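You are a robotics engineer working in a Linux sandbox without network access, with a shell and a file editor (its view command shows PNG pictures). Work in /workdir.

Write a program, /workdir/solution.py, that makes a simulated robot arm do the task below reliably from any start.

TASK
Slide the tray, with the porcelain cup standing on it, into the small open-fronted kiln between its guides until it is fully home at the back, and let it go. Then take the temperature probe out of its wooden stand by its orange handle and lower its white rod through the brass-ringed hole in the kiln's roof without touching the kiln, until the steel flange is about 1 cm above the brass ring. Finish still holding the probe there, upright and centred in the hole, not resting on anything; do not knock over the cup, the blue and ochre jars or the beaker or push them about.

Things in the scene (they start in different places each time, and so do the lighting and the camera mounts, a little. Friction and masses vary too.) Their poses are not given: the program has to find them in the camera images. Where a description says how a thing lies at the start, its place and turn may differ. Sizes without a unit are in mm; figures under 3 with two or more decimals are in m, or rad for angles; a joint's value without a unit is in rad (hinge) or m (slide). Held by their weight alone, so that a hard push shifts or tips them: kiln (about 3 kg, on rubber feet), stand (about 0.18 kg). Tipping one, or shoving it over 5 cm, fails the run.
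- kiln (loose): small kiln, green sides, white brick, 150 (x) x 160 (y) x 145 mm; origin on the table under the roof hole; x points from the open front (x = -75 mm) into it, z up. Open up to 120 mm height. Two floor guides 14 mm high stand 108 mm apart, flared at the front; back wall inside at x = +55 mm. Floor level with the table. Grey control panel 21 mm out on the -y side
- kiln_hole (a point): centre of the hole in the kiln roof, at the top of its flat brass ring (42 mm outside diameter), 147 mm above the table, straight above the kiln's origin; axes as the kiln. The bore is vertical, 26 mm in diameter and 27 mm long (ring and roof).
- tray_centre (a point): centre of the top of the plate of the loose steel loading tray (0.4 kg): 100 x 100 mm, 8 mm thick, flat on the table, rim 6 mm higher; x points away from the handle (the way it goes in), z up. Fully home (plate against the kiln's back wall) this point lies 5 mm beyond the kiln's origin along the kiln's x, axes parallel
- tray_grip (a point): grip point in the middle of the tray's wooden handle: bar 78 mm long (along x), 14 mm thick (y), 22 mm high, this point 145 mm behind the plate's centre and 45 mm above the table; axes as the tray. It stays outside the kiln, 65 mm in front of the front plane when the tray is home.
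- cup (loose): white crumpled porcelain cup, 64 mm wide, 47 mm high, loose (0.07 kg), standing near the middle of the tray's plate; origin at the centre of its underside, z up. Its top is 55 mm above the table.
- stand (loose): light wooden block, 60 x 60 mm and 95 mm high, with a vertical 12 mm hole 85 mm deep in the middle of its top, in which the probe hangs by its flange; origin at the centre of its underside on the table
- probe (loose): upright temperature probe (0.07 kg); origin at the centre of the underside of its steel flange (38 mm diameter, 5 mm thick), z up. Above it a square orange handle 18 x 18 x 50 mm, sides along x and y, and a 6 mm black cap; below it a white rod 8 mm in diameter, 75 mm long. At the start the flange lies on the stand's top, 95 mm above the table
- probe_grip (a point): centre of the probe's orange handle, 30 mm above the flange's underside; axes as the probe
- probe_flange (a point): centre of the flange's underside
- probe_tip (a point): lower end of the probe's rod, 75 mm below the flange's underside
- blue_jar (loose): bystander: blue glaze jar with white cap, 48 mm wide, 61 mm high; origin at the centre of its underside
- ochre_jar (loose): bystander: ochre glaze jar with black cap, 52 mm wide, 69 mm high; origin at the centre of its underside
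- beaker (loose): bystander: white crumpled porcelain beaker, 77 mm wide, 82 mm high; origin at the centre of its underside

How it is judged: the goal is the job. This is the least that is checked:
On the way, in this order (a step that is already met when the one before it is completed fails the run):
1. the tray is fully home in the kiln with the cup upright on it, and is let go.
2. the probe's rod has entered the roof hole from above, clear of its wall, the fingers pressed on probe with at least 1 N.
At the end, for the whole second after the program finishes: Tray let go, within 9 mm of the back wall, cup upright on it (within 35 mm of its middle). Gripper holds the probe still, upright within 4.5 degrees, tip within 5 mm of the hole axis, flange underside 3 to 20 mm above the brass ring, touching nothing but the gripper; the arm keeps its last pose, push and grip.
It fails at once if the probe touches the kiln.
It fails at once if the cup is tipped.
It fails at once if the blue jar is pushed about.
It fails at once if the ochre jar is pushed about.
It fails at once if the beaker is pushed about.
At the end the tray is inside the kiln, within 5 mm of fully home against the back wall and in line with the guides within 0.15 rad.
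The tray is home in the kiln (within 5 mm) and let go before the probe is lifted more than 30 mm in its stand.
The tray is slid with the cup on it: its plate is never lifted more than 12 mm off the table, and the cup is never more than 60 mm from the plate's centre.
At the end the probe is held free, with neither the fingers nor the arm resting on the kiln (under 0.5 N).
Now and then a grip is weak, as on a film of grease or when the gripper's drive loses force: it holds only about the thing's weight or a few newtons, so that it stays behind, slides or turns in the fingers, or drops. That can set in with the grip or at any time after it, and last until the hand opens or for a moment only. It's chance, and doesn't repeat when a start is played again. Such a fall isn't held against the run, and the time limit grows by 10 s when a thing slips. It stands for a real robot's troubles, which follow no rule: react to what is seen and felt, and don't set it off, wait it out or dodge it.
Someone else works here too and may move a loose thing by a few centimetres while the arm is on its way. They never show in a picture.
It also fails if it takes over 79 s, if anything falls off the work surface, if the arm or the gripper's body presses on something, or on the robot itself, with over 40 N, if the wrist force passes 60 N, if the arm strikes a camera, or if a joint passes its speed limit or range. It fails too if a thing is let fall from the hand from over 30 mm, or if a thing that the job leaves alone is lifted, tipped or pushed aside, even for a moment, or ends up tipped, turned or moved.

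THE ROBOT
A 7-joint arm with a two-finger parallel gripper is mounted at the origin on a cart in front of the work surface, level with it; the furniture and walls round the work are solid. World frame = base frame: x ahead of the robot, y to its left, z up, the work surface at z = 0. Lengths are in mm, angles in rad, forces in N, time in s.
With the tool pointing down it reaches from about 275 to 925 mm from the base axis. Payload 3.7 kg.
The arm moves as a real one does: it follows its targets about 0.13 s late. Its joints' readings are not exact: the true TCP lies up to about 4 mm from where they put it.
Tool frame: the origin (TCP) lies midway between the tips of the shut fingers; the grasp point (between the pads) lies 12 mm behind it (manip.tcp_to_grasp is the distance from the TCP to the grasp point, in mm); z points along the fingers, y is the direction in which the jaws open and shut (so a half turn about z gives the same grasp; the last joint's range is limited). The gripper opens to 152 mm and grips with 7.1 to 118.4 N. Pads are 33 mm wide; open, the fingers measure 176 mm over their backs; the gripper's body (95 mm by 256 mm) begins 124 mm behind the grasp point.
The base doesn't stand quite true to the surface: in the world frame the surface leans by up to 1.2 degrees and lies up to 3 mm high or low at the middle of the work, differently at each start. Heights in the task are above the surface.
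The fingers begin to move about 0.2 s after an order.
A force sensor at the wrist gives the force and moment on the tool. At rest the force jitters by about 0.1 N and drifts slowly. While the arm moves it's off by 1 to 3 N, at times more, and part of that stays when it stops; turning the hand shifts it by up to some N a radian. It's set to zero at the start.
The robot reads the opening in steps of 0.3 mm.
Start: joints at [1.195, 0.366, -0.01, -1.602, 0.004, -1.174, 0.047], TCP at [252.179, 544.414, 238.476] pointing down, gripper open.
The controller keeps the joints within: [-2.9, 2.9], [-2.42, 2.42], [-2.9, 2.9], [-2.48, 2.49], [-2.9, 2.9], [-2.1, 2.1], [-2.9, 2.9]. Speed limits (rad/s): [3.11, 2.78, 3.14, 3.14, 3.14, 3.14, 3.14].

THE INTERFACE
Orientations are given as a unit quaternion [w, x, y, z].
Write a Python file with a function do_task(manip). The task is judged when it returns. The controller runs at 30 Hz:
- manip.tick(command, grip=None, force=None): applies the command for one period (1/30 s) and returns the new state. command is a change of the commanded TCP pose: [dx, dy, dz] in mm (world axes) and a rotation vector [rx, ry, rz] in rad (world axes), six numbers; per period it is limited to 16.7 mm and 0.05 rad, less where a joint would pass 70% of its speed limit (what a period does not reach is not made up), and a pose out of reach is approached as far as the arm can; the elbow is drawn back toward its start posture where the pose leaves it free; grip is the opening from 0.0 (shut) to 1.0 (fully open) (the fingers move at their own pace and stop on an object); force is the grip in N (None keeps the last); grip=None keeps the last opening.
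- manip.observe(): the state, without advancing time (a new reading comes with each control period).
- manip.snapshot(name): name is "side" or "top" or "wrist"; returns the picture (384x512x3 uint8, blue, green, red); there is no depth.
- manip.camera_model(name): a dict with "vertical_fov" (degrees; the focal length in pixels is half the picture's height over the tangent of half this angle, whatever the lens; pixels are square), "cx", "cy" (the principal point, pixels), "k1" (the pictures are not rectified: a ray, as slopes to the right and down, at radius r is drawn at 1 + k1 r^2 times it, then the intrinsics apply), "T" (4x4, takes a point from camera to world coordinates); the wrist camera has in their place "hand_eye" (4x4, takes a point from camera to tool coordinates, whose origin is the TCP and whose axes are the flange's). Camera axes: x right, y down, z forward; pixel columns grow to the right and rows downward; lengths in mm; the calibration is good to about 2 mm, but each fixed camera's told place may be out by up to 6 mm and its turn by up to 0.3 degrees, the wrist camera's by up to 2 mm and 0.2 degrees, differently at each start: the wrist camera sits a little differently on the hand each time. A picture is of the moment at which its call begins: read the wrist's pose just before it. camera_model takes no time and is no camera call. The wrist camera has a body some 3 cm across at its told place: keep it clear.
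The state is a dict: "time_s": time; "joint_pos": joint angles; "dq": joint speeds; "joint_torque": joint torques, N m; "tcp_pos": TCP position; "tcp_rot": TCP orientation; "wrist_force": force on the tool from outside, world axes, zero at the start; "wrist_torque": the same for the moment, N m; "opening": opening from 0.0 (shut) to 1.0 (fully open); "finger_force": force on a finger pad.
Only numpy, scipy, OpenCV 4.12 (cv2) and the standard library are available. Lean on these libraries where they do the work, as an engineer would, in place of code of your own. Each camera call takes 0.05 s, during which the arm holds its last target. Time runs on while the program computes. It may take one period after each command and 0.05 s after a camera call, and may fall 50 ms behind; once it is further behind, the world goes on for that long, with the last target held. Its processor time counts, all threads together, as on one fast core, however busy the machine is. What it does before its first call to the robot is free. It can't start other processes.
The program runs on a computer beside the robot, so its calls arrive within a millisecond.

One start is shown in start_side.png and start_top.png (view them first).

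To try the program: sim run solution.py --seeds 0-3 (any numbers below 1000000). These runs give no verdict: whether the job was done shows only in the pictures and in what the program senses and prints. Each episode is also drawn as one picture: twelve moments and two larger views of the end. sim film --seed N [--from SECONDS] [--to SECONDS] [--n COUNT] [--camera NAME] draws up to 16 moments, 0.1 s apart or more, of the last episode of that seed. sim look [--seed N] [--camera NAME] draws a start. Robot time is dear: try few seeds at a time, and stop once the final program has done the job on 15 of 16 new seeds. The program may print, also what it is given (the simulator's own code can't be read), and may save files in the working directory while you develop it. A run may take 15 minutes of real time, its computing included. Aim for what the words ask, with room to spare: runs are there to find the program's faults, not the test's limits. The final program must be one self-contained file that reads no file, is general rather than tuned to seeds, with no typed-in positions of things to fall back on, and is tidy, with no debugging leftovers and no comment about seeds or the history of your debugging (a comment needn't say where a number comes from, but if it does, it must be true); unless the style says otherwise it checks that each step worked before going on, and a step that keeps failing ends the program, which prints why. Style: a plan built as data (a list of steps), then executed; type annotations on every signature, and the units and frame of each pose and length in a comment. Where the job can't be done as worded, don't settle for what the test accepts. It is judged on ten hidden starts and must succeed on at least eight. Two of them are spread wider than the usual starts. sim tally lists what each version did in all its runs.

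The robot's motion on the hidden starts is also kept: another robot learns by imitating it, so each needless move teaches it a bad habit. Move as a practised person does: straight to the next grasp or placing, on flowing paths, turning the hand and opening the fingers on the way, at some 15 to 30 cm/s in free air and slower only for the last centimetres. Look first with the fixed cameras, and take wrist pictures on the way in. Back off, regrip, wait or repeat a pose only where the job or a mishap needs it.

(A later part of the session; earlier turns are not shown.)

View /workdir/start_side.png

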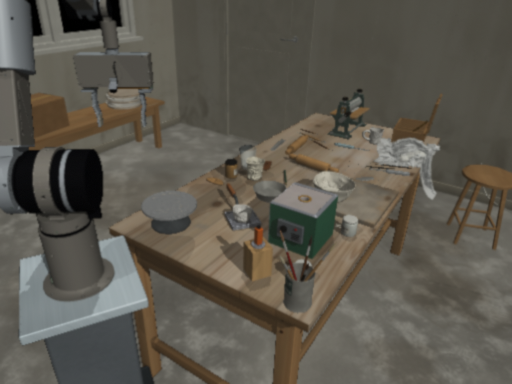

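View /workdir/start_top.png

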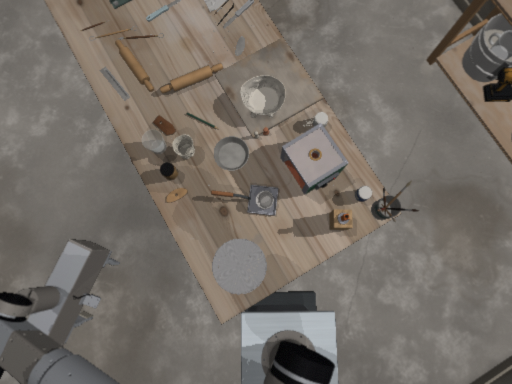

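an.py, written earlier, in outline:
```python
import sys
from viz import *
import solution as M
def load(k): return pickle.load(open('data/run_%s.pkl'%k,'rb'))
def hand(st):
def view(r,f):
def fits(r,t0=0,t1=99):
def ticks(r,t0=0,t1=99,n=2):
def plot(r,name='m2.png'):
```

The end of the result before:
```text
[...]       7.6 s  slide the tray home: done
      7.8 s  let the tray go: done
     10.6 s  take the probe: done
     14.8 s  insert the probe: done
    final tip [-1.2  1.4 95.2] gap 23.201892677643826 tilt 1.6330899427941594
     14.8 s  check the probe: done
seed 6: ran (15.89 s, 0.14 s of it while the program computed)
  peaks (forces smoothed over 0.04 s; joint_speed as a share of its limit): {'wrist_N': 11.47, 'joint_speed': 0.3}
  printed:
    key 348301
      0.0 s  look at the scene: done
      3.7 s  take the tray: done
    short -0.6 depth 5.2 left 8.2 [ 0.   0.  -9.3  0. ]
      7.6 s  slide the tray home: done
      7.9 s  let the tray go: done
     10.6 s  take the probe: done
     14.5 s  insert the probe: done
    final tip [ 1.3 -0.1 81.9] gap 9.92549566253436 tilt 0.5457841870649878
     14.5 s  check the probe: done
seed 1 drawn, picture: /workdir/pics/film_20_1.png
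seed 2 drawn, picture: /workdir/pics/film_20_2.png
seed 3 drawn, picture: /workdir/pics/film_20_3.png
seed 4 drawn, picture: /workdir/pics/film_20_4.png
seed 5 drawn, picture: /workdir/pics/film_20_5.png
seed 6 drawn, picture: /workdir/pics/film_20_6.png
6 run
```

```bash
cd /workdir; python3 -c "
from an import *
r=load(324749);fits(r,4);ticks(r,5.9,7.2,2)
print();r=load(320648);fits(r,7.5);plot(r)
ids=[i for i,f in enumerate(r['fits']) if f['shape']==['PROBE_CAP','PROBE_HANDLE','PROBE_FLANGE']]
pics(r,ids[-12:],80)
print();r=load(316809);fits(r,9)
"
```

View /workdir/m.png

View /workdir/m2.png

View /workdir/pics/film_20_2.png

```text
11 4.18 wri HAN+PLA TRAY [ 428.95   70.57   -1.28 -119.5 ] 67 0.93 hand [143.6   0.8  33.8] yaw -0.2 pitch 0.1
12 4.50 wri HAN+PLA TRAY [ 435.53   66.5     0.17 -118.61] 64 0.93 hand [143.4   1.   33.7] yaw -0.1 pitch 0.0
13 4.85 wri HAN+PLA TRAY [ 482.61   64.26   -0.23 -106.3 ] 64 0.93 hand [143.4   0.9  33.7] yaw -0.1 pitch 0.0
14 5.20 top RIN+PAN+BOD KILN [658.79 -69.77  -1.28 -67.22] 109 0.96 hand [ 274.6 -135.1   33.1] yaw -24.3 pitch 0.0
15 5.55 wri HAN+PLA TRAY [568.93  64.68  -0.52 -76.37] 63 0.91 hand [143.6   1.3  33.5] yaw -0.1 pitch -0.0
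16 5.90 wri HAN+PLA TRAY [603.4   50.62  -0.06 -67.88] 64 0.93 hand [143.4   1.2  33.5] yaw -0.1 pitch -0.0
17 6.25 wri HAN+PLA TRAY [620.81  19.91  -2.08 -67.25] 64 0.93 hand [143.8   0.9  33.7] yaw -0.1 pitch 0.0
18 6.60 wri HAN+PLA TRAY [634.76 -11.89  -2.73 -67.33] 62 0.91 hand [143.9   1.2  33.6] yaw -0.1 pitch -0.0
19 6.95 wri RIN+PAN+BOD KILN [659.93 -67.23  -1.28 -67.56] 16 0.24 hand [169.7  -2.5  32.2] yaw 0.1 pitch -0.0
20 6.95 wri HAN+PLA TRAY [648.56 -45.47  -2.56 -66.73] 21 0.49 hand [145.2  -0.3  33.5] yaw -0.7 pitch -0.0
21 6.95 wri HAN+PLA TRAY [648.53 -45.53  -2.56 -66.76] 25 0.54 hand [145.2  -0.3  33.5] yaw -0.7 pitch -0.0
22 7.27 wri HAN+PLA TRAY [633.15  -7.99  -2.7  -67.62] 16 0.20 hand [90.5 -0.7 33.3] yaw 0.3 pitch -0.1
23 7.27 wri HAN+PLA TRAY [652.23 -57.85  -6.25 -67.23] 30 0.38 hand [143.8   0.9  36.8] yaw -0.1 pitch -0.1
24 7.35 wri HAN+PLA TRAY [631.7   -7.26  -3.96 -67.51] 16 0.21 hand [88.2  0.3 34.7] yaw 0.2 pitch -0.1
25 7.35 wri HAN+PLA TRAY [654.41 -64.04  -6.24 -67.42] 27 0.34 hand [149.4   1.2  36.9] yaw 0.1 pitch -0.1
26 7.67 wri HAN+PLA TRAY [634.62 -13.84  -5.41 -66.8 ] 9 0.10 hand [111.7   5.   33.3] yaw -0.6 pitch 0.0
27 7.67 wri HAN+PLA TRAY [653.28 -63.29  -8.37 -67.54] 36 0.43 hand [164.6   6.7  36.3] yaw 0.1 pitch 0.0
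28 7.98 wri HAN+PLA TRAY [632.1   -9.46  -5.61 -67.23] 15 0.19 hand [137.    2.9  38.9] yaw 0.2 pitch 0.2
29 7.98 wri HAN+PLA TRAY [648.33 -49.67  -7.01 -67.42] 51 0.63 hand [180.4   3.6  40.4] yaw 0.4 pitch 0.2
30 8.10 top RIN+PAN+BOD KILN [653.84 -52.31  -1.28 -67.49] 112 0.98 hand [186.7  -0.4  35.8] yaw 0.2 pitch 0.1
31 8.45 wri HAN+PLA TRAY [649.37 -51.65  -7.01 -67.56] 35 0.83 hand [187.    1.9  40.1] yaw 0.1 pitch 0.0
32 8.70 wri RIN+PAN+BOD KILN [653.28 -51.37  -1.28 -67.72] 35 0.71 hand [189.4  -3.1  28.9] yaw 0.3 pitch -0.1
33 8.70 wri HAN+PLA TRAY [650.1  -55.17 -12.22 -67.41] 38 0.88 hand [191.7   1.3  39.8] yaw 0.0 pitch -0.1
34 9.68 wri RIN+PAN+BOD KILN [651.98 -52.14   0.94 -67.36] 40 0.93 hand [190.3  -2.6 138.9] yaw 0.0 pitch -0.1
35 10.37 wri CAP+HAN+FLA+BLO PROB [451.14 -77.6   90.09 -80.98] 163 0.88 hand [ 62.4  67.5 119.2] yaw 5.0 pitch -0.1
36 10.37 wri CAP+HAN+FLA PROB [451.12 -77.66  90.09 -92.69] 106 0.89 hand [ 62.5  67.5 119.2] yaw 16.7 pitch -0.1
37 10.68 wri CAP+HAN+FLA+BLO PROB [451.69 -75.57  87.97 -81.3 ] 156 0.91 hand [ 13.5  16.5 110.1] yaw 1.2 pitch 0.0
38 10.68 wri CAP+HAN+FLA PROB [451.72 -75.87  87.97 -81.2 ] 96 0.86 hand [ 13.8  16.5 110.1] yaw 1.1 pitch 0.0
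39 11.00 wri CAP+HAN+FLA+BLO PROB [452.46 -74.67  87.87 -81.23] 154 0.85 hand [-1.4  0.5 69.3] yaw 0.0 pitch 0.0
40 11.00 wri CAP+HAN+FLA PROB [452.6  -74.83  87.87 -85.25] 100 0.87 hand [-1.2  0.4 69.3] yaw 4.1 pitch 0.0
41 11.82 wri CAP+HAN+FLA PROB [451.28 -74.72  87.87 -81.14] 53 0.91 hand [ 0.6  1.2 16.2] yaw 0.0 pitch 0.1
42 12.17 wri CAP+HAN+FLA PROB [444.43 -76.25  99.71 -81.41] 53 0.91 hand [ 1.4  1.1 12.7] yaw 0.0 pitch 0.7
43 12.48 wri CAP+HAN+FLA PROB [450.81 -78.16 148.87 -81.5 ] 54 0.93 hand [ 0.7  1.2 14. ] yaw 0.0 pitch 0.9
44 12.80 wri CAP+HAN+FLA PROB [451.5  -76.21 195.75 -81.26] 54 0.93 hand [ 0.8  1.2 13.7] yaw 0.0 pitch 0.9
45 12.80 wri RIN+PAN+BOD KILN [652.61 -52.04  -2.88 -67.24] 89 0.89 hand [   7.2 -201.3  212.3] yaw -14.0 pitch 0.1
46 13.12 wri CAP+HAN+FLA PROB [470.25 -71.79 247.98 -80.94] 53 0.91 hand [ 1.   1.1 13.4] yaw -0.0 pitch 0.8
47 13.12 wri RIN+PAN+BOD KILN [652.65 -52.14  -2.49 -67.58] 136 0.90 hand [   9.6 -180.6  265. ] yaw -13.4 pitch 0.2
48 13.43 wri CAP+HAN+FLA PROB [538.97 -66.14 262.28 -81.05] 52 0.90 hand [ 1.1  1.2 13.6] yaw 0.0 pitch 0.6
49 13.43 wri RIN+PAN+BOD KILN [652.86 -52.35  -1.86 -67.39] 115 0.97 hand [   4.  -113.6  277.7] yaw -13.7 pitch 0.3
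50 13.75 wri CAP+HAN+FLA PROB [617.51 -55.29 262.49 -81.23] 53 0.91 hand [ 1.   1.2 13.6] yaw 0.0 pitch 0.6
51 13.75 wri RIN+PAN+BOD KILN [652.88 -52.26  -0.74 -67.46] 107 1.00 hand [  3.5 -33.8 276.9] yaw -13.8 pitch -0.0
52 14.07 wri CAP+HAN+FLA PROB [649.08 -53.9  238.85 -81.27] 46 0.79 hand [ 0.9  1.2 13.9] yaw 0.0 pitch 0.7
53 14.07 wri RIN+PAN+BOD KILN [652.1  -51.27  -0.87 -67.52] 85 0.98 hand [ -1.9  -3.5 253.6] yaw -13.7 pitch 0.2
54 14.38 wri CAP+HAN+FLA PROB [655.16 -53.1  227.41 -81.24] 47 0.81 hand [ 1.2  1.1 13.2] yaw 0.0 pitch 0.7
55 14.38 wri RIN+PAN+BOD KILN [651.55 -50.9   -1.12 -67.48] 82 0.93 hand [ -2.4   5.4 241.7] yaw -13.8 pitch 0.2
56 14.70 wri CAP+HAN+FLA PROB [652.1  -52.34 211.35 -81.23] 45 0.78 hand [ 1.2  1.2 13.2] yaw 0.0 pitch 0.7
57 14.70 wri RIN+PAN+BOD KILN [652.05 -51.38  -1.11 -67.45] 89 1.00 hand [ -0.4   1.1 225.7] yaw -13.8 pitch 0.2
58 15.02 wri CAP+HAN+FLA PROB [651.72 -52.26 183.72 -81.22] 43 0.73 hand [ 1.4  1.2 12.9] yaw 0.0 pitch 0.6
59 15.02 wri RIN+PAN+BOD KILN [652.22 -51.17  -1.19 -67.42] 89 1.00 hand [ -0.1   0.3 197.8] yaw -13.8 pitch 0.1
60 15.63 wri CAP+HAN+FLA PROB [652.48 -51.29 160.29 -81.29] 52 0.90 hand [ 1.4  1.1 12.8] yaw 0.0 pitch 0.5
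61 15.63 wri RIN+PAN+BOD KILN [652.33 -50.95  -1.17 -67.32] 74 0.88 hand [  1.    1.4 174.3] yaw -14.0 pitch 0.0
5.98 [556.6 176.8  34.7] v 112 miss [ 1.7  1.4 -4.7] trim [-1.1  1.1  2.4] F [ 1.  -1.1 -4.3] gap 13.6 ff 60.0
6.05 [559.9 171.5  34.4] v  91 miss [-1.   0.4 -6.4] trim [-1.3  1.2  2.4] F [-0.6  0.8 -3.6] gap 13.6 ff 60.0
6.12 [561.9 165.5  33.3] v  98 miss [-1.3  0.7 -5.7] trim [-1.7  1.4  2.4] F [-0.2  0.1 -4.8] gap 13.6 ff 60.0
6.18 [563.8 159.1  32.2] v 101 miss [-0.1  0.1 -4.9] trim [-1.9  1.4  2.4] F [-1.1  1.3 -1.1] gap 13.6 ff 60.0
6.25 [566.4 153.   31.5] v 101 miss [ 0.1  0.4 -4.2] trim [-1.9  1.7  2.4] F [-1.1  0.8  5.8] gap 13.6 ff 60.0
6.37 [571.5 142.6  31.1] v  89 miss [-0.3 -0.2 -4.3] trim [-2.   1.7  2.4] F [-1.7  3.5  8.9] gap 13.6 ff 60.0
6.43 [574.1 136.6  31. ] v 102 miss [-0.6  0.1 -4.4] trim [-2.1  1.7  2.4] F [-1.1  2.5  8.9] gap 13.6 ff 60.0
6.50 [576.8 130.4  30.9] v  99 miss [-0.6 -0.1 -4.6] trim [-2.4  1.7  2.4] F [-1.5  1.6  9.8] gap 13.6 ff 60.0
6.57 [579.4 124.5  30.8] v  96 miss [-1.   0.4 -4.6] trim [-2.6  1.7  2.4] F [-0.4  2.4  9.4] gap 13.6 ff 60.0
6.68 [583.5 113.3  31. ] v 104 miss [-0.6 -0.3 -4.7] trim [-2.9  1.6  2.4] F [-0.5  0.7  5.5] gap 13.6 ff 60.0
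6.75 [585.5 107.3  31. ] v  92 miss [ 0.1 -0.2 -4.6] trim [-2.9  1.5  2.4] F [-0.1  2.4  5.2] gap 13.6 ff 60.0
6.82 [587.8 101.2  31.1] v 100 miss [ 0.2  0.4 -4.4] trim [-2.8  1.6  2.4] F [0.5 1.9 3.8] gap 13.6 ff 60.0
6.88 [590.2  94.8  31.1] v 101 miss [ 0.7 -0.2 -4.2] trim [-2.6  1.6  2.4] F [-0.2  1.   2.7] gap 13.6 ff 60.0
6.95 [592.6  88.5  31. ] v 103 miss [ 0.9  0.3 -3.9] trim [-2.4  1.7  2.4] F [-0.7  1.   1.7] gap 13.6 ff 60.0
7.07 [597.2  77.6  31. ] v  91 miss [ 0.9  0.1 -3.4] trim [-2.   1.8  2.4] F [ 0.1 -1.   0.3] gap 13.6 ff 60.0
7.13 [597.4  75.7  30.7] v  13 miss [ 1.5 -0.3 -3.1] trim [-1.6  1.8  2.4] F [-5.9  8.1  8.4] gap 13.6 ff 60.1
7.20 [597.6  75.9  30.7] v   4 miss [ 2.2 -1.8 -2.9] trim [-0.9  1.4  2.4] F [-6.8  6.3  8.4] gap 13.6 ff 60.0

24 7.58 wri RIN+PAN+BOD KILN [ 671.96 -168.32   -1.65  -63.97] 79 0.70 hand [139.3  -2.3  30.7] yaw -0.5 pitch -0.1
25 7.58 wri HAN+PLA TRAY [ 673.11 -173.62   -4.17  -63.42] 22 1.00 hand [144.5  -1.1  33.2] yaw -1.1 pitch -0.1
26 8.59 wri RIN+PAN+BOD KILN [ 671.93 -168.03   -3.14  -63.94] 109 0.95 hand [138.7  -4.1 146.3] yaw -0.6 pitch 0.1
27 9.14 wri CAP+HAN+FLA+BLO PROB [ 442.97 -159.07   84.74  -66.98] 148 0.77 hand [ 18.9  88.7 124.7] yaw 0.4 pitch -0.1
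28 9.14 wri CAP+HAN+FLA+BLO PROB [ 442.89 -159.05   84.46  -66.96] 149 0.78 hand [ 18.8  88.8 124.9] yaw 0.3 pitch -0.1
29 9.14 wri CAP+HAN+FLA PROB [ 442.77 -159.47   84.46  -87.23] 104 0.87 hand [ 19.2  89.  124.9] yaw 20.6 pitch -0.1
30 9.46 wri CAP+HAN+FLA+BLO PROB [ 444.46 -158.06   85.17  -66.62] 144 0.85 hand [  3.4  20.4 111.7] yaw -0.9 pitch 0.1
31 9.46 wri CAP+HAN+FLA PROB [ 444.45 -158.25   85.17  -71.56] 91 0.82 hand [  3.6  20.4 111.7] yaw 4.0 pitch 0.1
32 9.78 wri CAP+HAN+FLA+BLO PROB [ 444.76 -157.47   84.43  -65.82] 150 0.83 hand [-1.4  0.4 70.7] yaw -1.4 pitch 0.1
33 9.78 wri CAP+HAN+FLA PROB [ 444.92 -157.6    84.43  -75.56] 98 0.86 hand [-1.2  0.3 70.7] yaw 8.4 pitch 0.1
34 10.62 wri CAP+HAN+FLA PROB [ 443.93 -157.79   84.43  -66.11] 50 0.82 hand [ 0.7  1.3 16.6] yaw -0.0 pitch 0.3
35 10.97 wri CAP+HAN+FLA PROB [ 437.77 -160.9   103.46  -66.07] 50 0.86 hand [3.7 0.9 4.1] yaw 0.0 pitch 2.0
36 11.29 wri CAP+HAN+FLA PROB [ 445.89 -161.61  156.6   -65.94] 49 0.84 hand [3.9 0.9 3.3] yaw 0.0 pitch 2.1
37 11.61 wri CAP+HAN+FLA PROB [ 445.5  -162.19  203.12  -66.04] 47 0.81 hand [4.  0.9 3.1] yaw -0.0 pitch 2.0
38 11.61 wri RIN+PAN+BOD KILN [ 672.9  -167.84   -7.6   -64.89] 93 0.85 hand [ 100.2 -204.7  214.4] yaw -1.1 pitch 0.4
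39 11.93 wri CAP+HAN+FLA PROB [ 464.02 -162.88  255.26  -66.03] 48 0.83 hand [4.1 0.9 2.9] yaw 0.0 pitch 2.0
40 11.93 wri RIN+PAN+BOD KILN [ 671.5  -168.26   -5.06  -64.31] 113 0.68 hand [  90.6 -185.2  265. ] yaw -1.7 pitch 0.6
41 11.93 wri RIN+PAN+BOD KILN [ 671.51 -168.26   -5.08  -64.31] 114 0.69 hand [  90.6 -185.2  265. ] yaw -1.7 pitch 0.6
42 12.24 wri CAP+HAN+FLA PROB [ 534.43 -162.68  268.98  -65.73] 48 0.83 hand [3.9 0.9 3.4] yaw 0.0 pitch 2.0
43 12.24 wri RIN+PAN+BOD KILN [ 671.31 -168.32   -3.92  -64.14] 142 0.87 hand [  63.7 -121.5  276.8] yaw -1.6 pitch 0.4
44 12.56 wri CAP+HAN+FLA PROB [ 614.16 -168.02  271.36  -65.92] 46 0.79 hand [3.8 0.9 3.6] yaw -0.0 pitch 2.0
45 12.56 wri RIN+PAN+BOD KILN [ 671.78 -168.44   -3.96  -64.  ] 123 0.98 hand [ 25.8 -51.4 279.2] yaw -1.9 pitch 0.4
46 12.88 wri CAP+HAN+FLA PROB [ 663.63 -170.11  255.88  -65.99] 49 0.84 hand [3.8 0.9 3.6] yaw 0.0 pitch 2.1
47 12.88 wri RIN+PAN+BOD KILN [ 672.07 -168.38   -4.12  -64.  ] 99 1.00 hand [  5.2  -9.1 263.5] yaw -2.0 pitch 0.1
48 13.19 wri CAP+HAN+FLA PROB [ 675.98 -172.89  237.79  -66.06] 48 0.83 hand [4.  0.9 3. ] yaw -0.0 pitch 2.0
49 13.19 wri RIN+PAN+BOD KILN [ 671.66 -166.9    -5.01  -64.04] 73 0.88 hand [ -5.7   3.7 245.7] yaw -2.0 pitch 0.6
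50 13.51 wri CAP+HAN+FLA PROB [ 673.75 -171.26  214.27  -66.03] 48 0.81 hand [4.3 0.8 2.4] yaw -0.0 pitch 2.0
51 13.51 wri RIN+PAN+BOD KILN [ 672.   -167.33   -5.06  -64.06] 84 0.98 hand [ -1.3   0.9 221.7] yaw -2.0 pitch 0.3
52 13.82 wri CAP+HAN+FLA PROB [ 673.   -171.43  185.63  -66.07] 38 0.64 hand [4.3 0.8 3.4] yaw -0.0 pitch 1.6
53 13.82 wri RIN+PAN+BOD KILN [ 672.14 -167.22   -4.88  -64.09] 80 0.96 hand [ -0.9  -0.3 193.8] yaw -2.0 pitch 0.3
54 14.84 wri CAP+HAN+FLA PROB [ 674.1  -168.19  165.65  -65.83] 48 0.83 hand [4.  0.9 3.3] yaw -0.0 pitch 2.0
55 14.84 wri RIN+PAN+BOD KILN [ 672.45 -167.91   -4.55  -64.  ] 82 0.98 hand [  2.1   2.2 173.5] yaw -1.8 pitch 0.3

27 9.09 wri CAP+HAN+FLA+BLO PROB [412.31 -89.7   87.22 -58.11] 160 0.88 hand [-2.8 -0.8 70.1] yaw -0.8 pitch 0.1
28 9.09 wri CAP+HAN+FLA PROB [412.19 -89.58  87.22 -63.14] 109 0.94 hand [-3.  -0.7 70.1] yaw 4.2 pitch 0.1
29 9.94 wri CAP+HAN+FLA PROB [411.94 -89.63  87.22 -58.26] 56 0.95 hand [ 0.6  0.7 16.4] yaw 0.0 pitch -0.4
30 10.29 wri CAP+HAN+FLA PROB [404.92 -90.24  97.47 -58.16] 56 0.95 hand [ 1.1  0.7 13.9] yaw 0.0 pitch -0.0
31 10.61 wri CAP+HAN+FLA PROB [411.63 -92.04 147.25 -58.29] 56 0.95 hand [ 1.   0.7 14.2] yaw 0.0 pitch 0.1
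32 10.93 wri CAP+HAN+FLA PROB [412.52 -92.09 194.85 -58.27] 54 0.92 hand [ 1.1  0.7 13.9] yaw -0.0 pitch 0.0
33 10.93 wri RIN+PAN+BOD KILN [597.08 -53.43  -1.28 -58.75] 115 0.84 hand [  66.9 -176.7  209.5] yaw 0.5 pitch -0.5
34 11.24 wri CAP+HAN+FLA PROB [429.97 -87.34 245.82 -58.14] 55 0.93 hand [ 0.6  0.7 14.9] yaw -0.0 pitch 0.1
35 11.24 wri RIN+PAN+BOD KILN [597.17 -53.36  -0.19 -58.76] 154 0.91 hand [  61.3 -158.3  261.3] yaw 0.6 pitch -0.3
36 11.56 wri CAP+HAN+FLA PROB [497.77 -74.52 263.4  -57.79] 55 0.93 hand [ 1.1  0.7 14.2] yaw -0.0 pitch -0.1
37 11.56 wri RIN+PAN+BOD KILN [597.14 -53.65   0.1  -58.73] 138 0.99 hand [ 37.3 -95.2 277.2] yaw 0.9 pitch -0.2
38 11.88 wri CAP+HAN+FLA PROB [571.57 -58.73 261.77 -58.04] 43 0.73 hand [ 0.4  0.7 15. ] yaw 0.0 pitch 0.4
39 11.88 wri RIN+PAN+BOD KILN [597.15 -54.1    0.63 -58.64] 117 1.00 hand [ 11.6 -23.3 276.1] yaw 0.6 pitch -0.3
40 12.19 wri CAP+HAN+FLA PROB [596.   -53.44 241.34 -58.25] 49 0.83 hand [ 0.8  0.7 14.4] yaw 0.0 pitch 0.2
41 12.19 wri RIN+PAN+BOD KILN [597.17 -53.73   0.47 -58.71] 93 1.00 hand [  3.8   0.4 255.2] yaw 0.5 pitch -0.5
42 12.51 wri CAP+HAN+FLA PROB [598.44 -52.99 223.06 -58.24] 46 0.78 hand [ 0.7  0.7 14.4] yaw 0.0 pitch 0.2
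43 12.51 wri RIN+PAN+BOD KILN [597.26 -53.71   0.59 -58.69] 91 1.00 hand [  2.9   2.5 236.9] yaw 0.5 pitch -0.5
44 12.82 wri CAP+HAN+FLA PROB [596.8  -54.67 204.14 -58.17] 45 0.76 hand [ 0.7  0.7 14.4] yaw 0.0 pitch 0.2
45 12.82 wri RIN+PAN+BOD KILN [597.3  -53.77   0.72 -58.67] 89 1.00 hand [  1.6  -0.4 217.8] yaw 0.5 pitch -0.4
46 13.14 wri CAP+HAN+FLA PROB [597.33 -55.25 176.71 -58.05] 48 0.81 hand [ 1.3  0.7 13.8] yaw -0.0 pitch -0.1
47 13.14 wri RIN+PAN+BOD KILN [597.45 -53.73   0.56 -58.67] 85 1.00 hand [  1.2  -0.6 190. ] yaw 0.6 pitch -0.4
48 13.66 wri CAP+HAN+FLA PROB [597.93 -53.5  161.34 -58.09] 56 0.95 hand [ 1.2  0.7 13.8] yaw 0.0 pitch -0.0
49 13.66 wri RIN+PAN+BOD KILN [597.6  -53.68   0.43 -58.73] 84 1.00 hand [  2.6   1.3 174.7] yaw 0.6 pitch -0.5
```

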